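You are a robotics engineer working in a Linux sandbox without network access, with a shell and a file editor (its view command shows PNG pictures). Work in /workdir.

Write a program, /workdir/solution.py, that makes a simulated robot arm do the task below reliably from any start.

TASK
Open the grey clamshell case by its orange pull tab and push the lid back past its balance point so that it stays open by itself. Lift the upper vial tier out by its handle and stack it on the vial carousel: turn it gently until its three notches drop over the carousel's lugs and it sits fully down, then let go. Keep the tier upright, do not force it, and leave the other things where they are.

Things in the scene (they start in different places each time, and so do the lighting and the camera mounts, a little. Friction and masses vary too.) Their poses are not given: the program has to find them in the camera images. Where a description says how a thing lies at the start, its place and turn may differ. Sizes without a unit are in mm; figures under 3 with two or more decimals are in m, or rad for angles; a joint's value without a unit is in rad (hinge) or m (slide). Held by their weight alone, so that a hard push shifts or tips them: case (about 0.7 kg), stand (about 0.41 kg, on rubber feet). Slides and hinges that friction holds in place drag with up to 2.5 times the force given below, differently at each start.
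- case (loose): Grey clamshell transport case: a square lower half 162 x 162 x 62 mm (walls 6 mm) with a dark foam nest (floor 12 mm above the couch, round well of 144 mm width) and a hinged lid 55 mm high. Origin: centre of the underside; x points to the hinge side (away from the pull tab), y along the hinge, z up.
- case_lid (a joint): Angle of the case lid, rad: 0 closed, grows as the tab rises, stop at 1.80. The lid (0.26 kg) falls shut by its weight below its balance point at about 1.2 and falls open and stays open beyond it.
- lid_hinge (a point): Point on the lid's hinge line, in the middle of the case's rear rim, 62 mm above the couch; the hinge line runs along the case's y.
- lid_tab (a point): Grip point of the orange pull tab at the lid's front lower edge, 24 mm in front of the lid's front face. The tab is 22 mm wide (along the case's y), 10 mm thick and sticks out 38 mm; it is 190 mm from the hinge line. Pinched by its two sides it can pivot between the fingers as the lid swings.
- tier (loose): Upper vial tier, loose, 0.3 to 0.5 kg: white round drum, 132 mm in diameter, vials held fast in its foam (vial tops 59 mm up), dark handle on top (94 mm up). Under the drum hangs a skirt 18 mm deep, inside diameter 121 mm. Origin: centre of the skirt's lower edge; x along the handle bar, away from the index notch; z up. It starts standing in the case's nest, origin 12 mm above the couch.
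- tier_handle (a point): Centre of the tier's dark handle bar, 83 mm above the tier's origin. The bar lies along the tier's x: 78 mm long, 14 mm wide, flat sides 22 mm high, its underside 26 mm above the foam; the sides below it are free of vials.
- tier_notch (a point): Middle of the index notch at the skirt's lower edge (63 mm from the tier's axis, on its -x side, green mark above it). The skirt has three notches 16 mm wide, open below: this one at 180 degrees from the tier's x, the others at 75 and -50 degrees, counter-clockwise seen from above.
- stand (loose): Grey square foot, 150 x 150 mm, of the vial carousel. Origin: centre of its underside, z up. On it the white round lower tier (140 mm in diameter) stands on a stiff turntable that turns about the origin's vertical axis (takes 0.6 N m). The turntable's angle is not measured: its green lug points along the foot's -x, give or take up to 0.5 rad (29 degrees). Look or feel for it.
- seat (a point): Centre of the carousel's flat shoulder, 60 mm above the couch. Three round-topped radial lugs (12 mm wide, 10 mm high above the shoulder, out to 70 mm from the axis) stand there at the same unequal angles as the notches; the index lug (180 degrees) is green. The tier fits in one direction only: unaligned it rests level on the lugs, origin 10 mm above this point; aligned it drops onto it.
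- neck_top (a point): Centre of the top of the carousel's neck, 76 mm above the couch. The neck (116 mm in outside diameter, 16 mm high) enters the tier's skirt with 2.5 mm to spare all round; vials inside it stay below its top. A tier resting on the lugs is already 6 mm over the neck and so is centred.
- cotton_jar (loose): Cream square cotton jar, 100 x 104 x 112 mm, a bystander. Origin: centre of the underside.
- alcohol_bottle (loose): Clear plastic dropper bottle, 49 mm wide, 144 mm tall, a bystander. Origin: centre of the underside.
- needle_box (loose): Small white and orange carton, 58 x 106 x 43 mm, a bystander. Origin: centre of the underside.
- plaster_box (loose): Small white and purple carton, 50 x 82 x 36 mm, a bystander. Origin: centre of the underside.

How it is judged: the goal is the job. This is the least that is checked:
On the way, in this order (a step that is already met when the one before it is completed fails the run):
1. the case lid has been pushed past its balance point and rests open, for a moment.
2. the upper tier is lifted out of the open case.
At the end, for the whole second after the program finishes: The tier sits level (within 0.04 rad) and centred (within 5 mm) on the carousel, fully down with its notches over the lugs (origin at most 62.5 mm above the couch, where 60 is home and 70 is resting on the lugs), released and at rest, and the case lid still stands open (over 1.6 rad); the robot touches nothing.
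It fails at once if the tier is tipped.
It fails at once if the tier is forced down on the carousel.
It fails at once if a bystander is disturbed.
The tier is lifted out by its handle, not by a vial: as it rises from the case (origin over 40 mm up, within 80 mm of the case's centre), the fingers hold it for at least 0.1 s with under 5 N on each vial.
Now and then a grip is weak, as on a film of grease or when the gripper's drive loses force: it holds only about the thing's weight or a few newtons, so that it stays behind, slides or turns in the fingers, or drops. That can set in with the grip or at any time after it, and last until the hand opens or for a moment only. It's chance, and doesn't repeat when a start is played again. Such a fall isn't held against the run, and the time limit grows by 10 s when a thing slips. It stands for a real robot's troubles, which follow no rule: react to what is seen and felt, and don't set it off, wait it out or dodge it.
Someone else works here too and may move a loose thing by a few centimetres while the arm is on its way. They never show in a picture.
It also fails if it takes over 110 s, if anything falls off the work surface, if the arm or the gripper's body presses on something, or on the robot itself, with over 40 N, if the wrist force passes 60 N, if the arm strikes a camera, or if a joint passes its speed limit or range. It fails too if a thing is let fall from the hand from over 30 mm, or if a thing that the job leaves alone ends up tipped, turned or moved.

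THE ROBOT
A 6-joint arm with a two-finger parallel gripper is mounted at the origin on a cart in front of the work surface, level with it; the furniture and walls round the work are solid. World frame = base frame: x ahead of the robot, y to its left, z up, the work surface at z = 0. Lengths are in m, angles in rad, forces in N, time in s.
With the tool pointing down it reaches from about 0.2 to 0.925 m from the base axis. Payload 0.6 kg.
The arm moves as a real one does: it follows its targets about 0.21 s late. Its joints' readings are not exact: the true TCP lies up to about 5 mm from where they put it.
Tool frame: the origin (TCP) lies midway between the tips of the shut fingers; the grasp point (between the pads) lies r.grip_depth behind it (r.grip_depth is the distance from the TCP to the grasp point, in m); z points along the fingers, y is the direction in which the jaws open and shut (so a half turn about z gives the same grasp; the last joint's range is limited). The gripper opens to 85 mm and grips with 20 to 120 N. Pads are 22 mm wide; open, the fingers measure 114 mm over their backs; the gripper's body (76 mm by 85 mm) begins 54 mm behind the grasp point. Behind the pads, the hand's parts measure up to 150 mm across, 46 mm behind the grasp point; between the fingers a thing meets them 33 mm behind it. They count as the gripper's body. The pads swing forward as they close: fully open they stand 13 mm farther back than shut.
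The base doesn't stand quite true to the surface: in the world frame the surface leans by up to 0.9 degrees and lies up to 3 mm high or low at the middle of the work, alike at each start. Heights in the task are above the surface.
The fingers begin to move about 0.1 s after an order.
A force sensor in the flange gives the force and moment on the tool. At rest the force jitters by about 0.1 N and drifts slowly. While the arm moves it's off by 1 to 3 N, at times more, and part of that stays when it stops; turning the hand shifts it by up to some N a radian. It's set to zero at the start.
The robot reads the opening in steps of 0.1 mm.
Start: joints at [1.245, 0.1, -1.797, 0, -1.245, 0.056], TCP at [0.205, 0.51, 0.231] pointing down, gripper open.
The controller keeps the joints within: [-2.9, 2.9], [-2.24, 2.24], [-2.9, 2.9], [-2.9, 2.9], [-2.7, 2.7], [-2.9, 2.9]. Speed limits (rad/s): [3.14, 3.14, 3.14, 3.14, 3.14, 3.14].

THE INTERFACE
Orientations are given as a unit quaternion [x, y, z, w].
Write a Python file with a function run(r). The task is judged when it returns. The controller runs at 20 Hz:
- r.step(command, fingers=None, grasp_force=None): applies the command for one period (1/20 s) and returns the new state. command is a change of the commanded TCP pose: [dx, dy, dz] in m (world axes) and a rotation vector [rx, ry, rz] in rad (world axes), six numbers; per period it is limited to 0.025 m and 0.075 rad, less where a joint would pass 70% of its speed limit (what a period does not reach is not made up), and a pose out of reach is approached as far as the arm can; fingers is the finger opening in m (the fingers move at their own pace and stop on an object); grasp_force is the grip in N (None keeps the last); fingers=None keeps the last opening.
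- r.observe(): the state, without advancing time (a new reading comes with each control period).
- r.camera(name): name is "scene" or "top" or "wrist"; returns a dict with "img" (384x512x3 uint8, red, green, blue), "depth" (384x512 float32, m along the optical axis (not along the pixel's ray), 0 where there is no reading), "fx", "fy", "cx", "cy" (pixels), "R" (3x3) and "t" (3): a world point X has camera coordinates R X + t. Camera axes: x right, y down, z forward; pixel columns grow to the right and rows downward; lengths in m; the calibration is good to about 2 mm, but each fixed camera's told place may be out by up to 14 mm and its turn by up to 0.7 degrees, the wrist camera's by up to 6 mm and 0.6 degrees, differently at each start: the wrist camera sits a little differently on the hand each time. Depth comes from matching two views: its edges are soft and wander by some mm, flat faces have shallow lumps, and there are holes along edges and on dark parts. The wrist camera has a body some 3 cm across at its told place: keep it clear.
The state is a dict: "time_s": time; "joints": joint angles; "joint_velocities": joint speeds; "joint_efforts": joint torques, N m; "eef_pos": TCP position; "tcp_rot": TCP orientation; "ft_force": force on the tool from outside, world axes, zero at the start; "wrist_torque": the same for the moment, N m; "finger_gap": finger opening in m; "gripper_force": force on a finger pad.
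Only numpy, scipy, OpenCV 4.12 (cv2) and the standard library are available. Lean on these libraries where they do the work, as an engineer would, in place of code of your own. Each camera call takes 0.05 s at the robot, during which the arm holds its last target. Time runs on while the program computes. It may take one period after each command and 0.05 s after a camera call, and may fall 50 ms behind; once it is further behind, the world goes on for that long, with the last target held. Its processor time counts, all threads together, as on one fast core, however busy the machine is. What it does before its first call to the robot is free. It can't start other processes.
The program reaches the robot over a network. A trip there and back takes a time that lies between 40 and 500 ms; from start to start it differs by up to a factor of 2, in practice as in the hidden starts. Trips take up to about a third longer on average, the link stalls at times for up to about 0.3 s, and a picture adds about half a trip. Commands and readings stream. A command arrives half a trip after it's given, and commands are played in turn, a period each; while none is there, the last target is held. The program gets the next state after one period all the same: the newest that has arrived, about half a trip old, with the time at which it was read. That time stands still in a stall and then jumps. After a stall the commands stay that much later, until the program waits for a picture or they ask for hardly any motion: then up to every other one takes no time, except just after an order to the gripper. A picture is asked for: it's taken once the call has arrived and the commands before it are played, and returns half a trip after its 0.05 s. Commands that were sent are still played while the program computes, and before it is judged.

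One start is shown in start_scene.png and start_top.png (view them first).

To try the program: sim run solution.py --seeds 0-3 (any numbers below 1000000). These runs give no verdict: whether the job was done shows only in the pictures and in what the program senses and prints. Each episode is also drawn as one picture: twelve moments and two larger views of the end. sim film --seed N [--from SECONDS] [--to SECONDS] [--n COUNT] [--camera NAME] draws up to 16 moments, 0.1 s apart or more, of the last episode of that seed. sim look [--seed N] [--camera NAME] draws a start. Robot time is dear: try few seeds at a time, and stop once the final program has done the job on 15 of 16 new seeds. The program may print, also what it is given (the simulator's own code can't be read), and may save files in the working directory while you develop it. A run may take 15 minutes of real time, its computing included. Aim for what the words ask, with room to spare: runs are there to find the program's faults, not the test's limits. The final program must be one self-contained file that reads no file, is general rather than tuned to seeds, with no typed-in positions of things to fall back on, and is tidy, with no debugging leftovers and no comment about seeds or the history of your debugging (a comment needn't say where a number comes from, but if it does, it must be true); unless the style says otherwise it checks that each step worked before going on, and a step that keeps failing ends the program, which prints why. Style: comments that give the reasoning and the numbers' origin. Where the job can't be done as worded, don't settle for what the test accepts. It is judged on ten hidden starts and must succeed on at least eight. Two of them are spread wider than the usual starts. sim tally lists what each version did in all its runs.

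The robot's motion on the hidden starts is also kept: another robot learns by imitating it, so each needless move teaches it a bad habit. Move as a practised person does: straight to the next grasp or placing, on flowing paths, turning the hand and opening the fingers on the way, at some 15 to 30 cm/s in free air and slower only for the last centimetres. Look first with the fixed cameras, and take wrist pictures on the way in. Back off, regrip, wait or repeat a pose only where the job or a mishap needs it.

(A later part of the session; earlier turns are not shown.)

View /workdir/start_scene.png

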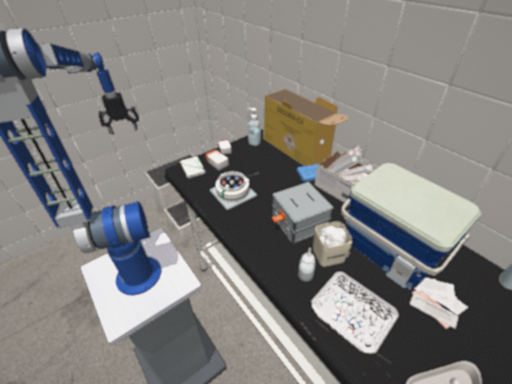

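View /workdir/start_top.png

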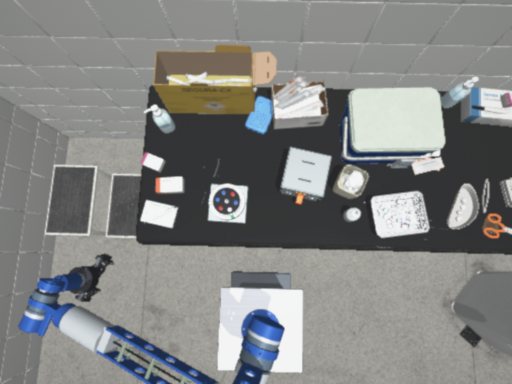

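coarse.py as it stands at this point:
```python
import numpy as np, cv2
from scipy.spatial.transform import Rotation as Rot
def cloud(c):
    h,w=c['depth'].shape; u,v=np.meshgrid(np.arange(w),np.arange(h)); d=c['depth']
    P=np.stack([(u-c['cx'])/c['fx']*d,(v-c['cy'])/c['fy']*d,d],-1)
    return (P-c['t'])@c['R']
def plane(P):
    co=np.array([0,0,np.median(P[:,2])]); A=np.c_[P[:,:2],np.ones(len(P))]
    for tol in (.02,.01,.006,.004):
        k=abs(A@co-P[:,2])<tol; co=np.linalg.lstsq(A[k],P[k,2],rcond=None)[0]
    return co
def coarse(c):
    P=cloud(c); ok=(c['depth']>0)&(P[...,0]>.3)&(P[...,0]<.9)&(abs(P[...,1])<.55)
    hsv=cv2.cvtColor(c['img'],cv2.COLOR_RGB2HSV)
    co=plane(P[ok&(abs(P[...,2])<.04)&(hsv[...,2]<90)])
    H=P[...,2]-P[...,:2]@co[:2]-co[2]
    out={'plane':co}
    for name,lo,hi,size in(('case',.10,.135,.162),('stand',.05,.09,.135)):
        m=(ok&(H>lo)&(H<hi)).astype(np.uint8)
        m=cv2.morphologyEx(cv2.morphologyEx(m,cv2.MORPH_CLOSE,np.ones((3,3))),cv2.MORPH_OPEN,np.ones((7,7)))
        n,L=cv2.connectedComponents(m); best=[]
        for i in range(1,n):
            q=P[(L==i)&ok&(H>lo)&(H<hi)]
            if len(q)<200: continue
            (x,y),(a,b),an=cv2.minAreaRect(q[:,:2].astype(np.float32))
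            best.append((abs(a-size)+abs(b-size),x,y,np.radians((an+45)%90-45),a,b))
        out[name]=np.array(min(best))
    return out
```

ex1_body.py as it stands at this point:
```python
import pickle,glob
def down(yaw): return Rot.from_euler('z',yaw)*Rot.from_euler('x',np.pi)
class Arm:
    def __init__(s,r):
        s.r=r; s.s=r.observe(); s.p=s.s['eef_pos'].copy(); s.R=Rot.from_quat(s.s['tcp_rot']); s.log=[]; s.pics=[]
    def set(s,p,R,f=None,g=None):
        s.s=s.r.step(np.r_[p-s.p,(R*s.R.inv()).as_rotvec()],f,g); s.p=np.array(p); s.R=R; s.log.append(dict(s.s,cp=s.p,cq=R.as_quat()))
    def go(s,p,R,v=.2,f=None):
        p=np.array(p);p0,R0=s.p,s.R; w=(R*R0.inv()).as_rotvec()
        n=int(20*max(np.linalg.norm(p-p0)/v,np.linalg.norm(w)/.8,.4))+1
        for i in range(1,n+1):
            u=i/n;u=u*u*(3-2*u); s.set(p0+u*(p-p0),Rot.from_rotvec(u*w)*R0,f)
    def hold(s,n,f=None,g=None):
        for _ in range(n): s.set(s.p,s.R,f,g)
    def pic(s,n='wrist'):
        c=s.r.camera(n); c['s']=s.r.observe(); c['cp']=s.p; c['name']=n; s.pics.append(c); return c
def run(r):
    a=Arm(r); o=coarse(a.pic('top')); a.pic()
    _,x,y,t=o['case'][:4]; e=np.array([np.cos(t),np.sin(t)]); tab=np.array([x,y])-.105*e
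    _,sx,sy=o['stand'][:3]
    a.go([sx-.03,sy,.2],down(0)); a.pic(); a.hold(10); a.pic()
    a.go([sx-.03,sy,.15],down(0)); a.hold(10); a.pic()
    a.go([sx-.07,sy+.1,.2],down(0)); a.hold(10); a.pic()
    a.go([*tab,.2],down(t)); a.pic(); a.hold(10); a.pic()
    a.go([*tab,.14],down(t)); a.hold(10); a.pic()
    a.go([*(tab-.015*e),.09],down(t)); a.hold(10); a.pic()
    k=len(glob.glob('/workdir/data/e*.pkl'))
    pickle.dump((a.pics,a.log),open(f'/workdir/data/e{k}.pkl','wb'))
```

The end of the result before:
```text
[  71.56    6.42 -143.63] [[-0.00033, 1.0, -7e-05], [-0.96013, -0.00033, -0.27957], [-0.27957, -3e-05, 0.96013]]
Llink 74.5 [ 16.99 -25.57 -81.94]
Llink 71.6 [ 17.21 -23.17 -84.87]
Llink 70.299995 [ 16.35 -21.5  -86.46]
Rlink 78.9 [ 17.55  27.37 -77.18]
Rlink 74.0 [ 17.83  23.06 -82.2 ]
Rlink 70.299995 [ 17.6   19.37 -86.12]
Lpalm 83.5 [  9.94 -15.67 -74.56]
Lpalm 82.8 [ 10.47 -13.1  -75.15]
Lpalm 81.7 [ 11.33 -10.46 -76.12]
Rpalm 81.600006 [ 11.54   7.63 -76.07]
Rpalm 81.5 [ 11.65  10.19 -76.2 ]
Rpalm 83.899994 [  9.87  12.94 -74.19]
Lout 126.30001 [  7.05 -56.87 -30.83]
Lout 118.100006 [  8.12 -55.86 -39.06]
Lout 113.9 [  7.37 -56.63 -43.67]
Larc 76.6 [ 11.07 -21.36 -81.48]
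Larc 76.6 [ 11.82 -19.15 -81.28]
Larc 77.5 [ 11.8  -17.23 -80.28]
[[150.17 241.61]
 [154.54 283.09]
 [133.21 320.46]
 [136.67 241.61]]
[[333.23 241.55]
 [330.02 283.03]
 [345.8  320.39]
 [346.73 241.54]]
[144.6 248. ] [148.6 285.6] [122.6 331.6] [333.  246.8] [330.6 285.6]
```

```bash
cd /workdir; cat > fcal2.py <<'E'
exec(open('fcal.py').read().split('def z(')[0])
def model(m):
    # each: a,b endpoints (y>0 side), inside direction
    a,zt,yo,lx,ly1,ly2,px,pz,ox,oy=m
    S=[((a,44,zt),(a,47.5,zt),(0,0,-1),3),((7,42.7,zt),(-7,42.7,zt),(0,1,0),8),((-a,42.7,-18),(-a,42.7,-29),(1,0,0),6),
       ((lx,ly1,-80),(lx,ly2,-85),(0,1,0),6),((px,9.5,pz),(px,14,pz),(0,0,-1),5),((a,yo,-15.5),(a,yo,-18),(0,-1,0),2)]
    X=[];T=[];I=[]
    for p,q,i,n in S:
        for sg in (1,-1):
            f=np.array([1,sg,1])/1000
            X+=list(np.linspace(p,q,n)*f); T+=[(np.array(q)-p)*f]*n; I+=[i*f]*n
    return map(np.array,(X,T,I))
def meas(g,X,T,I,p,w):
    u=proj(X,p); t=proj(X+.01*T,p)-u; n=t[:,::-1]*[1,-1]; n/=np.linalg.norm(n,axis=1)[:,None]
    n*=-np.sign(((proj(X+I,p)-u)*n).sum(1))[:,None]
    s=np.arange(-w,w+.01,.25); q=u[:,None]+s[:,None]*n[:,None]
    f=lambda q:map_coordinates(g,[q[...,1],q[...,0]],order=3)
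    G=f(q+.7*n[:,None])-f(q-.7*n[:,None]); k=G.argmax(1).clip(1,len(s)-2); i=np.arange(len(k))
    a,b,c=G[i,k-1],G[i,k],G[i,k+1]; o=s[k]+.25*np.clip(.5*(a-c)/(a-2*b+c-1e-9),-1,1)
    return u+o[:,None]*n,n,b
m0=np.array([11,-13,49,17.5,25,20.5,11,-75,0,0.]); m=m0.copy()
Gs=[cv2.cvtColor(c['img'],cv2.COLOR_RGB2GRAY).astype(float) for c in pics]
P=np.zeros((len(pics),6)); sg=np.r_[[.003]*3,[.006]*3]
for w in (16,6,3,2,2):
    X,T,I=model(m); M=[meas(g,X,T,I,p,w) for g,p in zip(Gs,P)]
    def res(v):
        X,_,_=model(v[:10]); Q=v[10:].reshape(-1,6)*sg
        return np.concatenate([((proj(X,p)-u)*n).sum(1)*(b>8)/.3 for p,(u,n,b) in zip(Q,M)]+[v[10:],(v[:10]-m0)/np.array([.3,.5,1,2,2,2,2,2,1,1])/(1 if w<16 else .01)])
    o=least_squares(res,np.r_[m,(P/sg).ravel()],loss='soft_l1'); m=o.x[:10]; P=o.x[10:].reshape(-1,6)*sg
    print(w,m,np.median(abs(o.fun[:len(X)*len(P)]))*.3)
print(P*np.r_[[1000]*3,[57.3]*3]); print(P.mean(0)*np.r_[[1000]*3,[57.3]*3])
print((o.fun[:len(X)*len(P)].reshape(len(P),-1)*.3).mean(0))
A=[]
for k in (2,7):
    im=cv2.resize((255*(pics[k]['img'][220:384,60:420,::-1]/255.)**.6).astype(np.uint8),None,fx=4,fy=4,interpolation=cv2.INTER_CUBIC)
    for u in proj(X,P[k]): cv2.circle(im,tuple(((u-[60,220])*4+1.5).round().astype(int)),2,(0,0,255),-1)
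    A.append(im)
cv2.imwrite('a.png',np.vstack(A))
E
python3 fcal2.py
```

View /workdir/a.png

```text
[  71.56    6.42 -143.63] [[-0.00033, 1.0, -7e-05], [-0.96013, -0.00033, -0.27957], [-0.27957, -3e-05, 0.96013]]
16 [ 10.22 -13.    48.99  17.5   24.74  20.54  11.01 -75.     0.    -0.  ] 0.25622732037185164
6 [  9.93 -13.61  50.26  18.44  24.17  19.88  11.58 -73.5    0.    -0.  ] 0.1282389128338962
3 [  9.91 -13.73  50.54  18.68  24.36  20.05  12.52 -74.6    0.     0.  ] 0.13206574738851481
2 [  9.91 -13.63  50.55  18.41  24.09  19.8   11.68 -73.54   0.     0.  ] 0.13594675401574682
2 [  9.91 -13.61  50.55  18.54  24.16  19.86  11.81 -73.68   0.     0.  ] 0.12824977356578868
[[-0.68 -1.42  3.81 -0.17 -0.31 -0.06]
 [ 2.79 -3.39  3.12 -0.18 -0.47 -0.27]
 [ 2.31  3.13  2.41  0.03 -0.23 -0.24]
 [ 3.96 -1.16  0.64 -0.26  0.15  0.34]
 [-0.97 -0.56 -3.16  0.08 -0.06 -0.27]
 [-0.14 -2.68  5.65 -0.12 -0.2  -0.18]
 [-3.88 -2.3  -0.9   0.12 -0.08  0.28]
 [-0.11  1.65  2.68 -0.08  0.1  -0.32]]
[ 0.41 -0.84  1.78 -0.07 -0.14 -0.09]
[ 0.21  0.12 -0.3   0.16  0.16 -0.27  0.01 -0.04  0.07 -0.04 -0.    0.12 -0.03  0.25 -0.15  0.   -0.11 -0.09 -0.06 -0.15 -0.05  0.27  0.11  0.01 -0.04 -0.02  0.03  0.03
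  0.03 -0.   -0.01 -0.07 -0.02 -0.01  0.05  0.03 -0.02 -0.01 -0.   -0.06 -0.04  0.   -0.01  0.    0.01  0.05 -0.01 -0.09 -0.04 -0.06 -0.13  0.03 -0.    0.04  0.13  0.19
  0.27  0.31 -0.49 -0.32]
```

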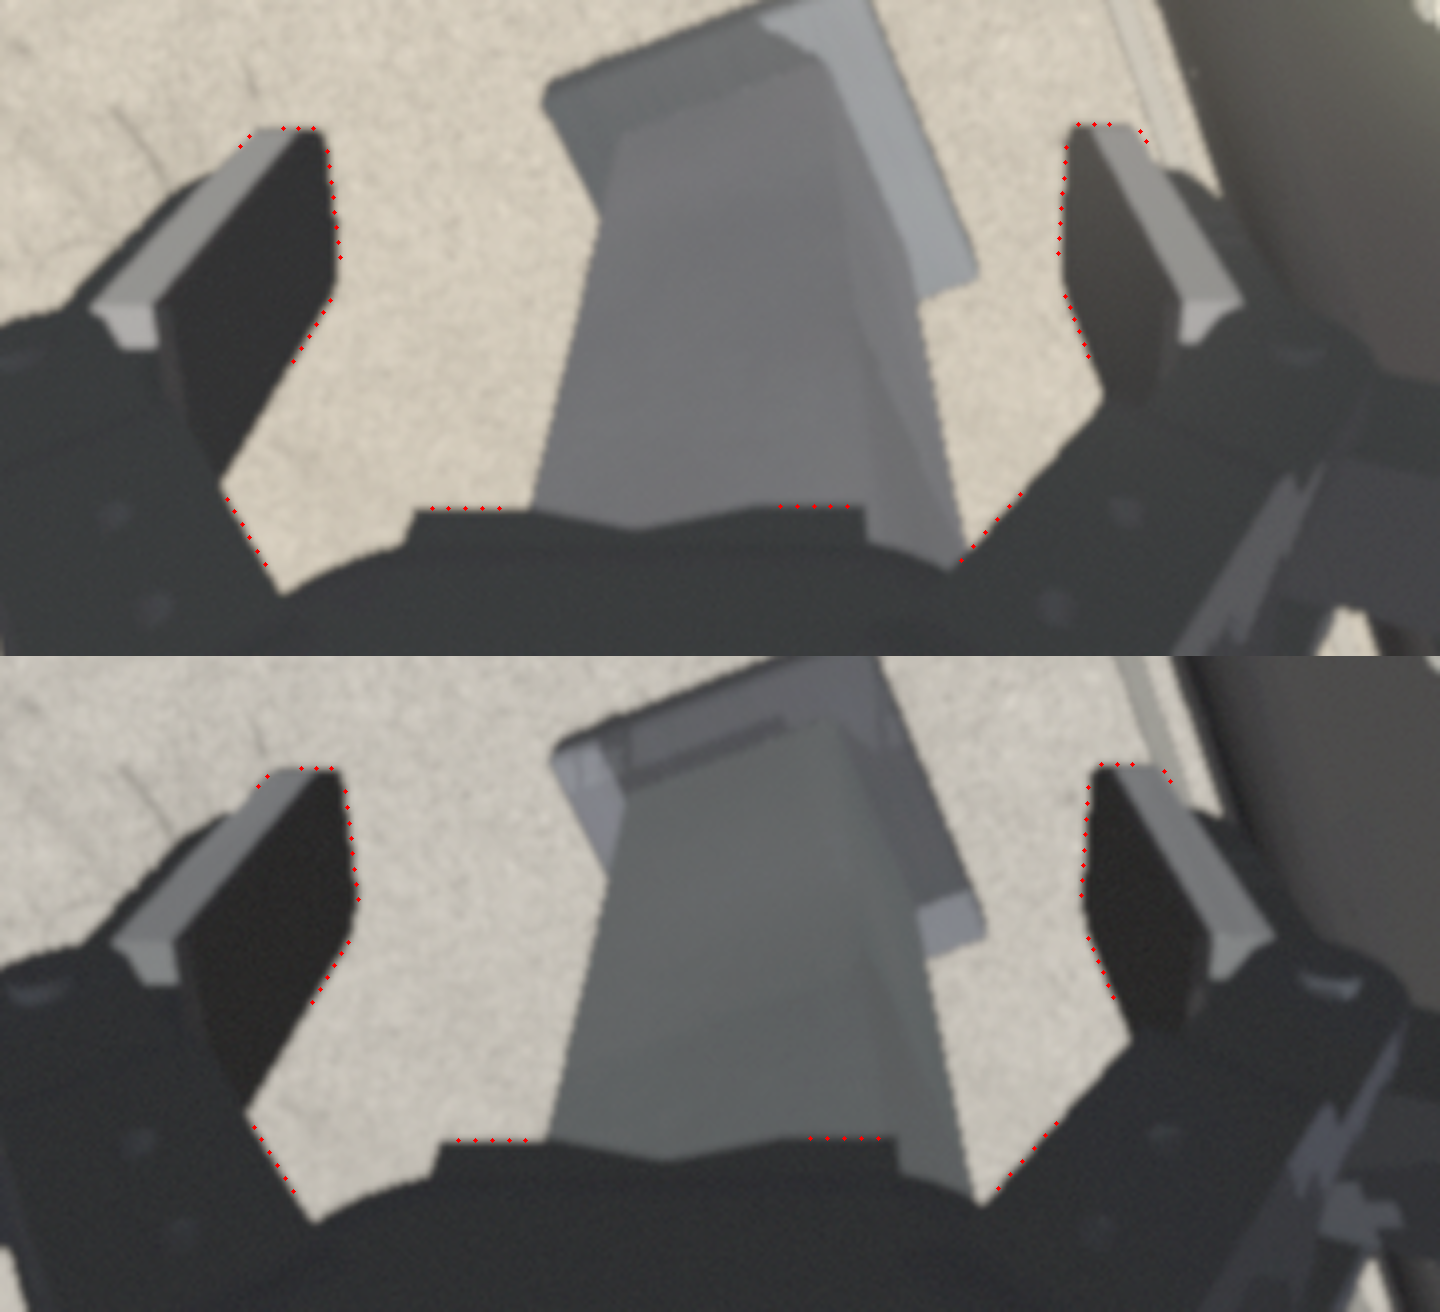

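```bash
cd /workdir; cat > vis.py <<'E'
import numpy as np, cv2
from scipy.optimize import least_squares
from scipy.spatial.transform import Rotation as Rot
MM=1e-3
class View:
    def __init__(self,pic,mount=np.zeros(6)):
        self.rgb,self.depth=pic['img'],pic['depth']
        self.grey=cv2.cvtColor(self.rgb,cv2.COLOR_RGB2GRAY).astype(np.float32)
        self.f,self.c=np.array([pic['fx'],pic['fy']]),np.array([pic['cx'],pic['cy']])
        turn=Rot.from_rotvec(mount[3:]).as_matrix()
        self.R=turn@pic['R']; self.t=turn@(pic['t']-mount[:3])
        self.eye=-self.R.T@self.t
    def project(self,X):
        Y=X@self.R.T+self.t
        return Y[...,:2]/Y[...,2:]*self.f+self.c
    def cloud(self,step=1):
        v,u=np.mgrid[0:self.depth.shape[0]:step,0:self.depth.shape[1]:step]; d=self.depth[::step,::step]
        P=np.stack([(u-self.c[0])/self.f[0]*d,(v-self.c[1])/self.f[1]*d,d],-1)
        P=(P-self.t)@self.R; P[d==0]=np.nan
        return P
    def ortho(self,ctr,half,res,im=None):
        g=np.arange(-half,half,res); X=np.stack(np.broadcast_arrays(ctr[0]-g[:,None],ctr[1]-g[None,:],ctr[2]),-1)
        u=self.project(X).astype(np.float32)
        return cv2.remap(self.rgb if im is None else im,u[...,0],u[...,1],cv2.INTER_CUBIC)
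E
cat >> vis.py <<'E'
def edges(view,X,out,reach,sign=1):
    u=view.project(X); n=view.project(X+1e-4*out[0])-u; t=view.project(X+1e-4*out[1])-u
    m=t[:,::-1]*[1,-1]; m/=np.linalg.norm(m,axis=1)[:,None]; m*=np.sign((m*n).sum(1))[:,None]
    s=np.arange(-reach-1,reach+1.01,.5); q=(u[:,None]+s[:,None]*m[:,None]).astype(np.float32)
    I=cv2.remap(view.grey,q[...,0],q[...,1],cv2.INTER_CUBIC,borderMode=cv2.BORDER_REPLICATE)
    G=sign*(I[:,4:]-I[:,:-4]); k=G.argmax(1).clip(1,G.shape[1]-2); i=np.arange(len(k))
    a,b,c=G[i,k-1],G[i,k],G[i,k+1]; o=s[k+2]+.5*np.clip(.5*(a-c)/(a-2*b+c-1e-6),-1,1)
    return u+o[:,None]*m,m,b
S=[((9.9,44,-13.6),(9.9,47.5,-13.6),(0,0,1),3),((7,42.7,-13.6),(-7,42.7,-13.6),(0,-1,0),8),((-9.9,42.7,-18),(-9.9,42.7,-29),(-1,0,0),6),
   ((18.5,24.15,-80),(18.5,19.85,-85),(0,-1,0),6),((11.8,9.5,-73.7),(11.8,14,-73.7),(0,0,1),5)]
def calibrate(pic,s):
    Rt=Rot.from_quat(s['tcp_rot']); X=[];T=[];O=[]
    for p,q,o,n in S:
        for sg in (1,-1):
            f=np.array([1,sg,1])*MM
            X+=list(np.linspace(p,q,n)*f); T+=[(np.array(q)-p)*f]*n; O+=[o*f*1e3]*n
    X=Rt.apply(X)+s['eef_pos'];T=Rt.apply(T);O=Rt.apply(O); v=View(pic); sg=np.r_[[.003]*3,[.005]*3]
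    Y=X@v.R.T+v.t; p=np.zeros(6)
    def pr(p):
        Z=Rot.from_rotvec(p[3:]).apply(Y-p[:3]); return Z[:,:2]/Z[:,2:]*v.f+v.c
    for w in (18,6,2,2):
        u,n,b=edges(View(pic,p),X,(O,T),w)
        o=least_squares(lambda q:np.r_[((pr(q*sg)-u)*n).sum(1)*(b>8)/.3,q],p/sg,loss='soft_l1'); p=o.x*sg
    return p
E
python3 - <<'E'
from vis import *
from coarse import plane
import pickle
np.set_printoptions(precision=4,suppress=True,linewidth=170)
A=[]
for k in (0,1):
    pics,log=pickle.load(open(f'data/e{k}.pkl','rb'))
    m=calibrate(pics[1],pics[1]['s']); print(m)
    for i,c in enumerate(pics[2:]):
        v=View(c,m); P=v.cloud(); ok=np.isfinite(P[...,2])
        co=plane(P[ok&(abs(P[...,2])<.015)&(v.grey<70)]); H=P[...,2]-P[...,:2]@co[:2]-co[2]
        st=f'{co} z@ {co@[.55,0,1]:.4f}'
        if i>=4:
            Q=P[ok&(abs(H-.117)<.006)]; c2=plane(Q); ctr=Q.mean(0)
            r,g,b=np.moveaxis(v.rgb.astype(int),-1,0); t=(r>g+35)&(g>b+15)&(H>.055)&(H<.09)
            print(st,'lid',c2[:2],np.median(H[ok&(abs(H-.117)<.006)]),np.median(P[ok&(abs(H-.117)<.006)][:,2]),'tab',np.median(H[t]),P[t].min(0),P[t].max(0))
        else:
            r,g,b=np.moveaxis(v.rgb.astype(int),-1,0)
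            t=(g>r+20)&(g>b+5)&(H>.055)&(H<.09); u=(b>r+40)&(H>.055)&(H<.09);w=(r>b+40)&(H>.055)&(H<.09)
            print(st,'green',P[t].mean(0),np.median(H[t]),'blue',P[u].mean(0),np.median(H[u]),P[w].mean(0))
            ctr=P[u].mean(0)*.6+P[w].mean(0)*.4
            if i==1: c0=ctr
            if i>0: A.append(v.ortho(np.r_[c0[:2],co@np.r_[c0[:2],1]+.076],.09,.0003)[...,::-1])
cv2.imwrite('a.png',np.vstack([np.hstack(A[:3]),np.hstack(A[3:])]))
E
```

View /workdir/a.png

```text
[-0.0014 -0.0003  0.0038 -0.0035 -0.0054 -0.0015]
[-0.0107  0.0086  0.0023] z@ -0.0036 green [0.5023 0.2378 0.0657] 0.06767230732406608 blue [0.5827 0.2352 0.0678] 0.07065416038452586 [0.5684 0.2309 0.0686]
[-0.0107  0.0086  0.0022] z@ -0.0036 green [0.5025 0.2375 0.0659] 0.06795132627885175 blue [0.5766 0.235  0.0678] 0.07089930630761981 [0.5561 0.1888 0.0684]
[-0.0114  0.0087  0.0025] z@ -0.0037 green [0.5023 0.2374 0.0666] 0.06852476519045039 blue [0.5763 0.235  0.0682] 0.07096029062548401 [0.5677 0.2315 0.0684]
[-0.0101  0.0082  0.0022] z@ -0.0034 green [0.5034 0.2394 0.0662] 0.06841691292085708 blue [0.5744 0.2329 0.0677] 0.07061343123197304 [0.5686 0.2307 0.0679]
[-0.0101  0.0099  0.0015] z@ -0.0040 lid [-0.0082  0.0096] 0.11974979425656197 0.1148295130857376 tab 0.07303937173851882 [ 0.4748 -0.0764  0.0509] [ 0.5121 -0.0536  0.0854]
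[-0.0101  0.01    0.0015] z@ -0.0040 lid [-0.0083  0.0102] 0.11973319216432252 0.11479440972921112 tab 0.07297389229440515 [ 0.4745 -0.0761  0.051 ] [ 0.5116 -0.0534  0.0856]
[-0.0104  0.01    0.0015] z@ -0.0042 lid [-0.0076  0.0103] 0.11975811454313236 0.11474145246582153 tab 0.07304317420872974 [ 0.4737 -0.0766  0.0511] [ 0.5095 -0.0526  0.0846]
[-0.0104  0.0102  0.0015] z@ -0.0042 lid [0.0001 0.011 ] 0.1197268481991495 0.1148323612615292 tab 0.07290168864558717 [ 0.472  -0.0756  0.0508] [ 0.5099 -0.0522  0.0845]
[-0.0011 -0.0038 -0.0005 -0.0056  0.0026  0.0053]
[-0.0056  0.01   -0.0016] z@ -0.0047 green [0.4981 0.0035 0.063 ] 0.06875399501992974 blue [0.5705 0.0004 0.0641] 0.07037114103939214 [0.5467 0.0304 0.0652]
[-0.0057  0.0099 -0.0016] z@ -0.0048 green [0.4978 0.0034 0.0631] 0.06846217141463315 blue [0.5707 0.001  0.0646] 0.07069032262913455 [0.5488 0.0264 0.0648]
[-0.0058  0.0099 -0.0016] z@ -0.0048 green [ 0.5148 -0.0053  0.064 ] 0.0691424811221962 blue [ 0.5861 -0.0083  0.0641] 0.0706818656157751 [ 0.5797 -0.011   0.0646]
[-0.0046  0.0098 -0.0018] z@ -0.0044 green [ 0.5156 -0.0045  0.0625] 0.0677061111780129 blue [ 0.5854 -0.009   0.0644] 0.07039781628348468 [0.5349 0.0721 0.0666]
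[-0.0044  0.0079 -0.0014] z@ -0.0038 lid [-0.004   0.0085] 0.12000951447905936 0.11773721445262152 tab 0.07300386619803106 [0.44   0.2097 0.0535] [0.4749 0.2346 0.0872]
[-0.0042  0.0074 -0.0013] z@ -0.0036 lid [-0.0031  0.0076] 0.120002112457056 0.11789367191741647 tab 0.07322823282788382 [0.4412 0.209  0.0545] [0.4787 0.233  0.0878]
[-0.0044  0.0074 -0.0012] z@ -0.0036 lid [-0.0037  0.0077] 0.11999737813493329 0.1178935228678058 tab 0.07328869511971131 [0.4371 0.2088 0.0539] [0.4751 0.2334 0.0866]
[-0.0036  0.0074 -0.0014] z@ -0.0034 lid [0.0004 0.0066] 0.1199012717106799 0.11808054820963493 tab 0.07315059139707568 [0.4363 0.2083 0.0544] [0.4712 0.2339 0.0863]
```

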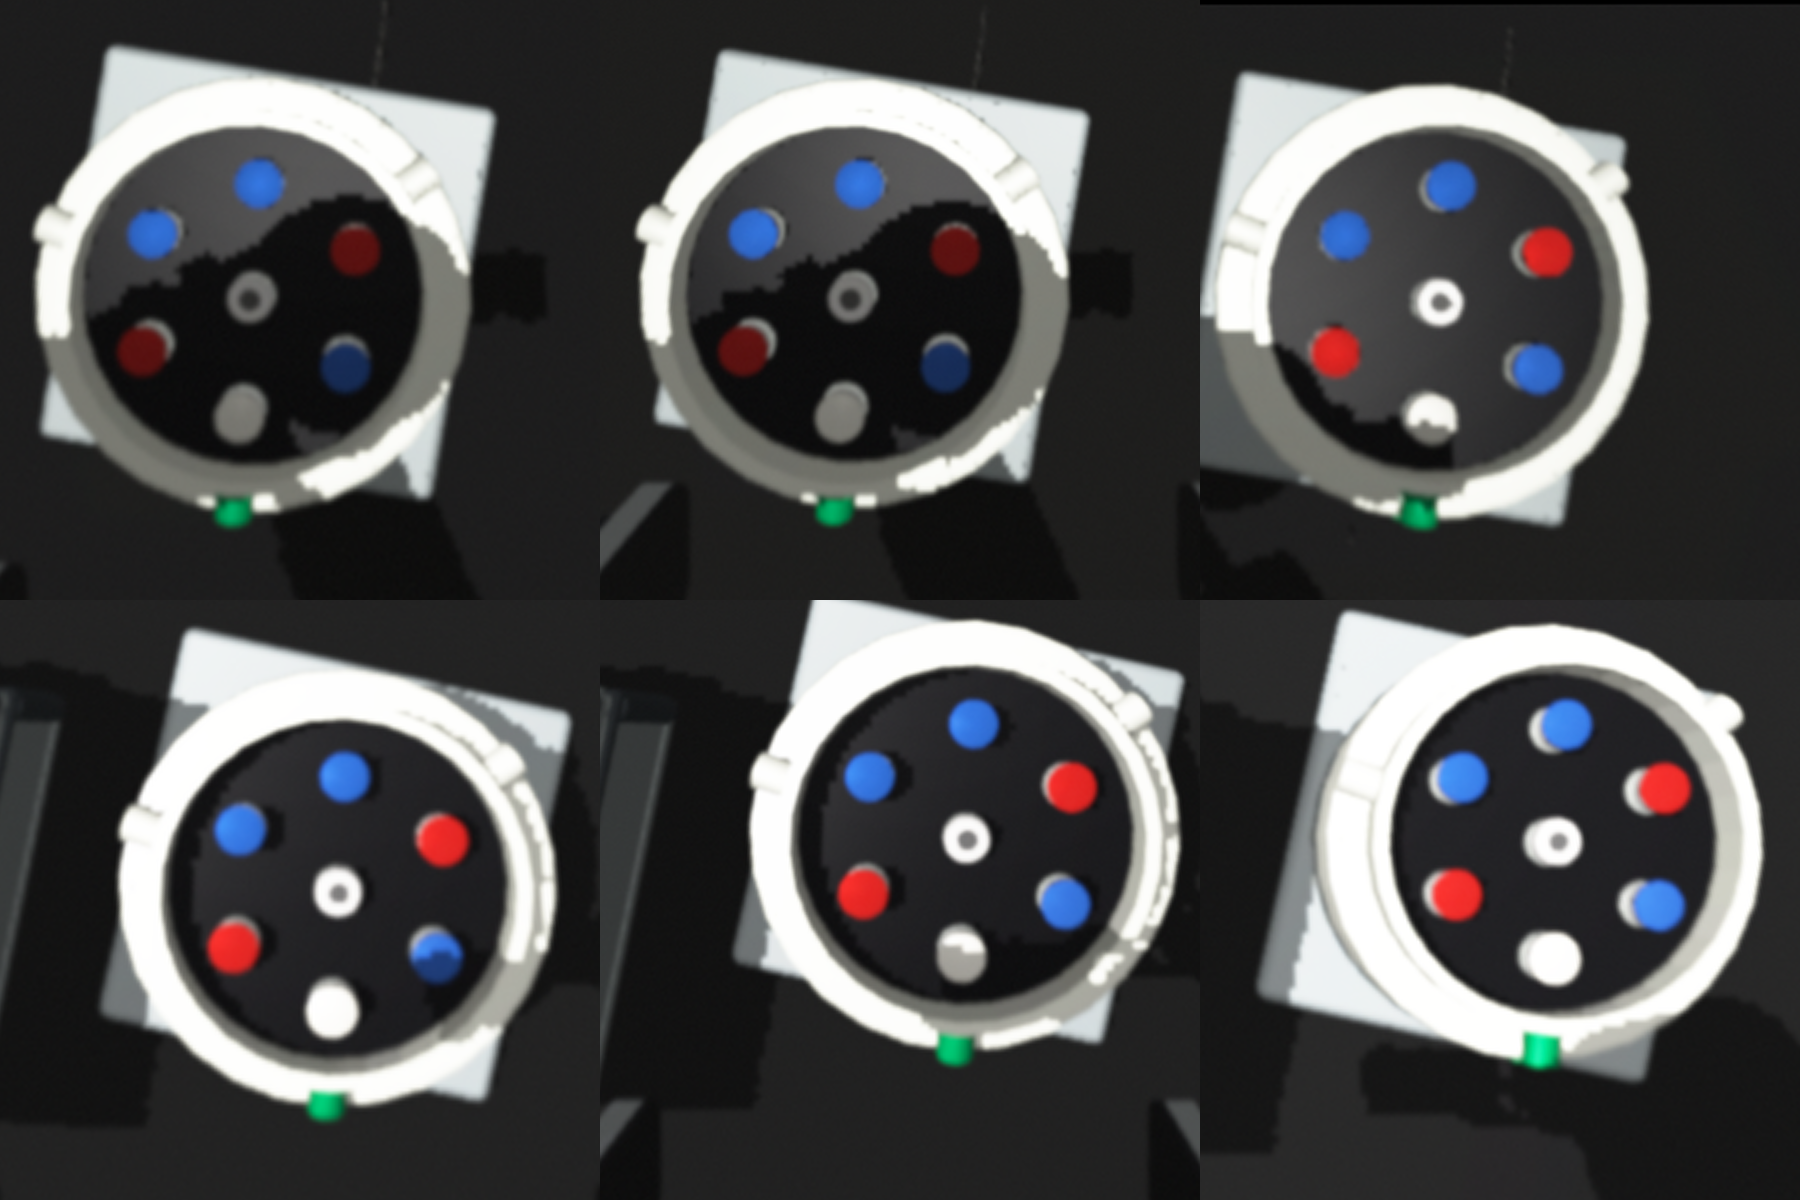

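```bash
cd /workdir; cat > rec.py <<'E'

import pickle as _pk, os as _os, time as _tm, traceback as _tb
_run=run
class _Rec:
    def __init__(s,r): s.r=r; s.grip_depth=r.grip_depth; s.log=[]; s.pics=[]; s.cum=np.zeros(3)
    def observe(s): return s.r.observe()
    def step(s,c,fingers=None,grasp_force=None):
        o=s.r.step(c,fingers,grasp_force); s.cum=s.cum+np.array(c[:3]); s.log.append(dict(o,cum=s.cum,f=fingers,c=np.array(c))); return o
    def camera(s,n):
        c=s.r.camera(n); s.pics.append(dict(c,name=n,s=s.r.observe(),i=len(s.log))); return c
def run(r):
    w=_Rec(r)
    try: _run(w)
    except Exception: print(_tb.format_exc())
    key='%08x'%(int(abs(w.pics[0]['t'][0])*1e9)&0xffffffff)
    print('KEY',key,'T',r.observe()['time_s'])
    _pk.dump((w.pics,w.log),open(f'/workdir/data/r_{key}.pkl','wb'))
E
cat > go.sh <<'E'
#!/bin/bash
# usage: go.sh program seeds ; runs it with the recorder, links data/s<seed>.pkl
cat $1 rec.py > dev.py; sim run dev.py --seeds $2 | tee last.txt | grep -v 'drawn, picture'
awk '/^seed [0-9]+:/{s=$2;sub(":","",s)} /KEY/{print "mv data/r_"$2".pkl data/s"s".pkl"}' last.txt | sh
cat last.txt >> all.txt
E
chmod +x go.sh
cat > ex2_body.py <<'E'
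def plane(P):
    co=np.array([0,0,np.median(P[:,2])]); A=np.c_[P[:,:2],np.ones(len(P))]
    for tol in (.02,.01,.006,.004):
        k=abs(A@co-P[:,2])<tol; co=np.linalg.lstsq(A[k],P[k,2],rcond=None)[0]
    return co
def rz(a): return np.array([[np.cos(a),-np.sin(a),0],[np.sin(a),np.cos(a),0],[0,0,1]])
def fit_case(v,guess):
    P=v.cloud(2); g=v.grey[::2,::2]
    co=plane(P[(abs(P[...,2])<.015)&(g<70)]); H=P[...,2]-P[...,:2]@co[:2]-co[2]
    r,gr,b=np.moveaxis(v.rgb[::2,::2].astype(int),-1,0)
    t=P[(r>gr*1.3)&(gr>b*1.3)&(r>40)&(abs(H-.073)<.005)]; tab=np.median(t,0)
    yaw=guess; x=tab+rz(yaw)@[.105,0,0]
    n=12; a=np.linspace(-.072,.072,2*n); sx=np.linspace(-.072,-.01,n)
    X=np.r_[np.c_[-.081+0*a,a,.118+0*a],np.c_[sx,.081+0*sx,.118+0*sx],np.c_[sx,-.081+0*sx,.118+0*sx]]
    O=np.r_[[[-1,0,0]]*2*n,[[0,1,0]]*n,[[0,-1,0]]*n]; p=np.r_[x[:2],yaw,0]
    def w(p):
        W=(X+p[3]*O)@rz(p[2]).T+[p[0],p[1],0]; W[:,2]+=W[:,:2]@co[:2]+co[2]; return W
    for reach in (14,5,2):
        Ow=O@rz(p[2]).T; u,m,s=edges(v,w(p),(Ow,Ow@rz(np.pi/2)),reach,-1)
        p=least_squares(lambda p:((v.project(w(p))-u)*m).sum(1)*(s>8),p,loss='cauchy',f_scale=reach/5,x_scale=[1,1,10,1]).x
    print('case',p,(t-np.r_[p[:2],0]).dot(rz(p[2])).min(0),(t-np.r_[p[:2],0]).dot(rz(p[2])).max(0),co)
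    return p,co
def ori(yaw,pitch): return Rot.from_euler('ZYX',[yaw,-pitch,np.pi])
class Arm:
    def __init__(s,r):
        s.r=r; s.s=r.observe(); s.q=np.r_[s.s['eef_pos'],Rot.from_quat(s.s['tcp_rot']).as_euler('ZYX')[0],0]; s.R=Rot.from_quat(s.s['tcp_rot'])
    def set(s,q,f=None,g=None):
        R=ori(*q[3:]); s.s=s.r.step(np.r_[q[:3]-s.q[:3],(R*s.R.inv()).as_rotvec()],f,g); s.q=np.array(q); s.R=R
    def go(s,q,v=.2,f=None):
        q=np.array(q);q0=s.q
        n=int(20*max(np.linalg.norm((q-q0)[:3])/v,np.linalg.norm((q-q0)[3:])/.8,.4))+1
        for i in range(1,n+1):
            u=i/n;u=u*u*(3-2*u); s.set(q0+u*(q-q0),f)
    def hold(s,n,f=None,g=None):
        for _ in range(n): s.set(s.q,f,g)
def run(r):
    np.set_printoptions(precision=4,suppress=True,linewidth=170)
    a=Arm(r); o=coarse(r.camera('top')); m=calibrate(r.camera('wrist'),a.s)
    _,x,y,t=o['case'][:4]; _,sx,sy=o['stand'][:3]; print(o)
    pit=.3
    a.go([*(rz(t)@[-.13,0,.14]+[x,y,0]),t,pit],f=.06); a.hold(2)
    p,co=fit_case(View(r.camera('wrist'),m),t); t=p[2]
    c=np.r_[p[:2],co@np.r_[p[:2],1]]; B=Rot.from_rotvec([co[1],-co[0],0]).as_matrix()@rz(t)
    def pose(th):
        pi=pit*(1-th/1.74)
        g=c+B@(np.array([.085,0,.062])+Rot.from_euler('y',th).apply([-.192,0,.006]))
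        return np.r_[g+ori(t,pi).apply([0,0,.013]),t,pi]
    a.go(pose(0),v=.1); a.hold(3); r.camera('wrist'); a.hold(16,0,20); print('gap',a.s['finger_gap'],a.s['ft_force'])
    for u in np.linspace(0,1,60): a.set(pose(1.74*u*u*(3-2*u)))
    a.hold(6); a.hold(12,.05)
    r.camera('wrist')
    a.go([*(c+B@[-.0,0,.22]),t,0]); a.hold(2); r.camera('wrist'); r.camera('top'); r.camera('scene')
    a.go([*(c+B@[-.0,0,.13]),t,0]); a.hold(4); r.camera('wrist')
E
(sed -n '1,/^def plane/p' coarse.py | head -n -1; sed -n '/^def coarse/,$p' coarse.py; cat vis.py ex2_body.py) > ex2.py; ./go.sh ex2.py 0-3
```

```text
seed 0: ran (13.88 s)
  peaks (forces smoothed over 0.04 s; joint_speed as a share of its limit): {'wrist_N': 6.95, 'joint_speed': 0.22}
  printed:
    {'plane': array([-0.0099,  0.0118,  0.0059]), 'case': array([ 0.0023,  0.5676,  0.143 , -0.0821,  0.1631,  0.1631]), 'stand': array([ 0.0142,  0.5674, -0.1402, -0.0335,  0.1222,  0.1337])}
    case [ 0.5589  0.1399 -0.0558 -0.0009] [-0.1169 -0.0104  0.0666] [-0.0817  0.0209  0.0743] [-0.009   0.0089  0.    ]
    gap 0.02142 [ 3.8563 -5.9904  6.3191]
    KEY 020cefbf T 12.4833
seed 1: ran (15.44 s)
  peaks (forces smoothed over 0.04 s; joint_speed as a share of its limit): {'wrist_N': 6.04, 'joint_speed': 0.3}
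  printed:
    {'plane': array([-0.0096,  0.019 , -0.0072]), 'case': array([ 0.0055,  0.5277, -0.1561,  0.1747,  0.1648,  0.1647]), 'stand': array([ 0.0095,  0.4598,  0.2296, -0.7249,  0.1317,  0.1288])}
    case [ 0.5374 -0.175   0.186  -0.0008] [-0.1168 -0.0201  0.0614] [-0.0821  0.0104  0.0706] [-0.0116  0.0074 -0.0003]
    gap 0.02142 [-8.1201 -0.4564  2.0891]
    KEY 0223dfd3 T 14.05
seed 2: ran (14.26 s)
  peaks (forces smoothed over 0.04 s; joint_speed as a share of its limit): {'wrist_N': 7.12, 'joint_speed': 0.26}
  printed:
    {'plane': array([-0.0044,  0.0146,  0.0094]), 'case': array([ 0.0082,  0.5708,  0.2058, -0.2609,  0.1666,  0.1656]), 'stand': array([ 0.0142,  0.5681,  0.0055, -0.0401,  0.1238,  0.132 ])}
    case [ 0.5605  0.1994 -0.2063 -0.0016] [-0.1183 -0.0216  0.0667] [-0.0808  0.0127  0.0768] [-0.0059  0.0075 -0.0001]
    gap 0.02142 [-4.2521 -0.8587  4.6137]
    KEY 02617100 T 12.8417
seed 3: ran (14.72 s)
  peaks (forces smoothed over 0.04 s; joint_speed as a share of its limit): {'wrist_N': 7.36, 'joint_speed': 0.24}; upsets: ['stand was moved 25 mm at 2.6 s']
  printed:
    {'plane': array([-0.0121,  0.0033,  0.0121]), 'case': array([ 0.0088,  0.5979, -0.0709,  0.0226,  0.1696,  0.1608]), 'stand': array([0.0128, 0.5764, 0.2024, 0.0131, 0.1283, 0.1289])}
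    case [ 0.6007 -0.0611  0.0408 -0.0016] [-0.121  -0.009   0.0654] [-0.0852  0.0215  0.0737] [-0.0111  0.0092  0.0022]
    gap 0.02142 [-2.0492 -1.7225  3.7251]
    KEY 0140fdb0 T 13.325
4 run
```

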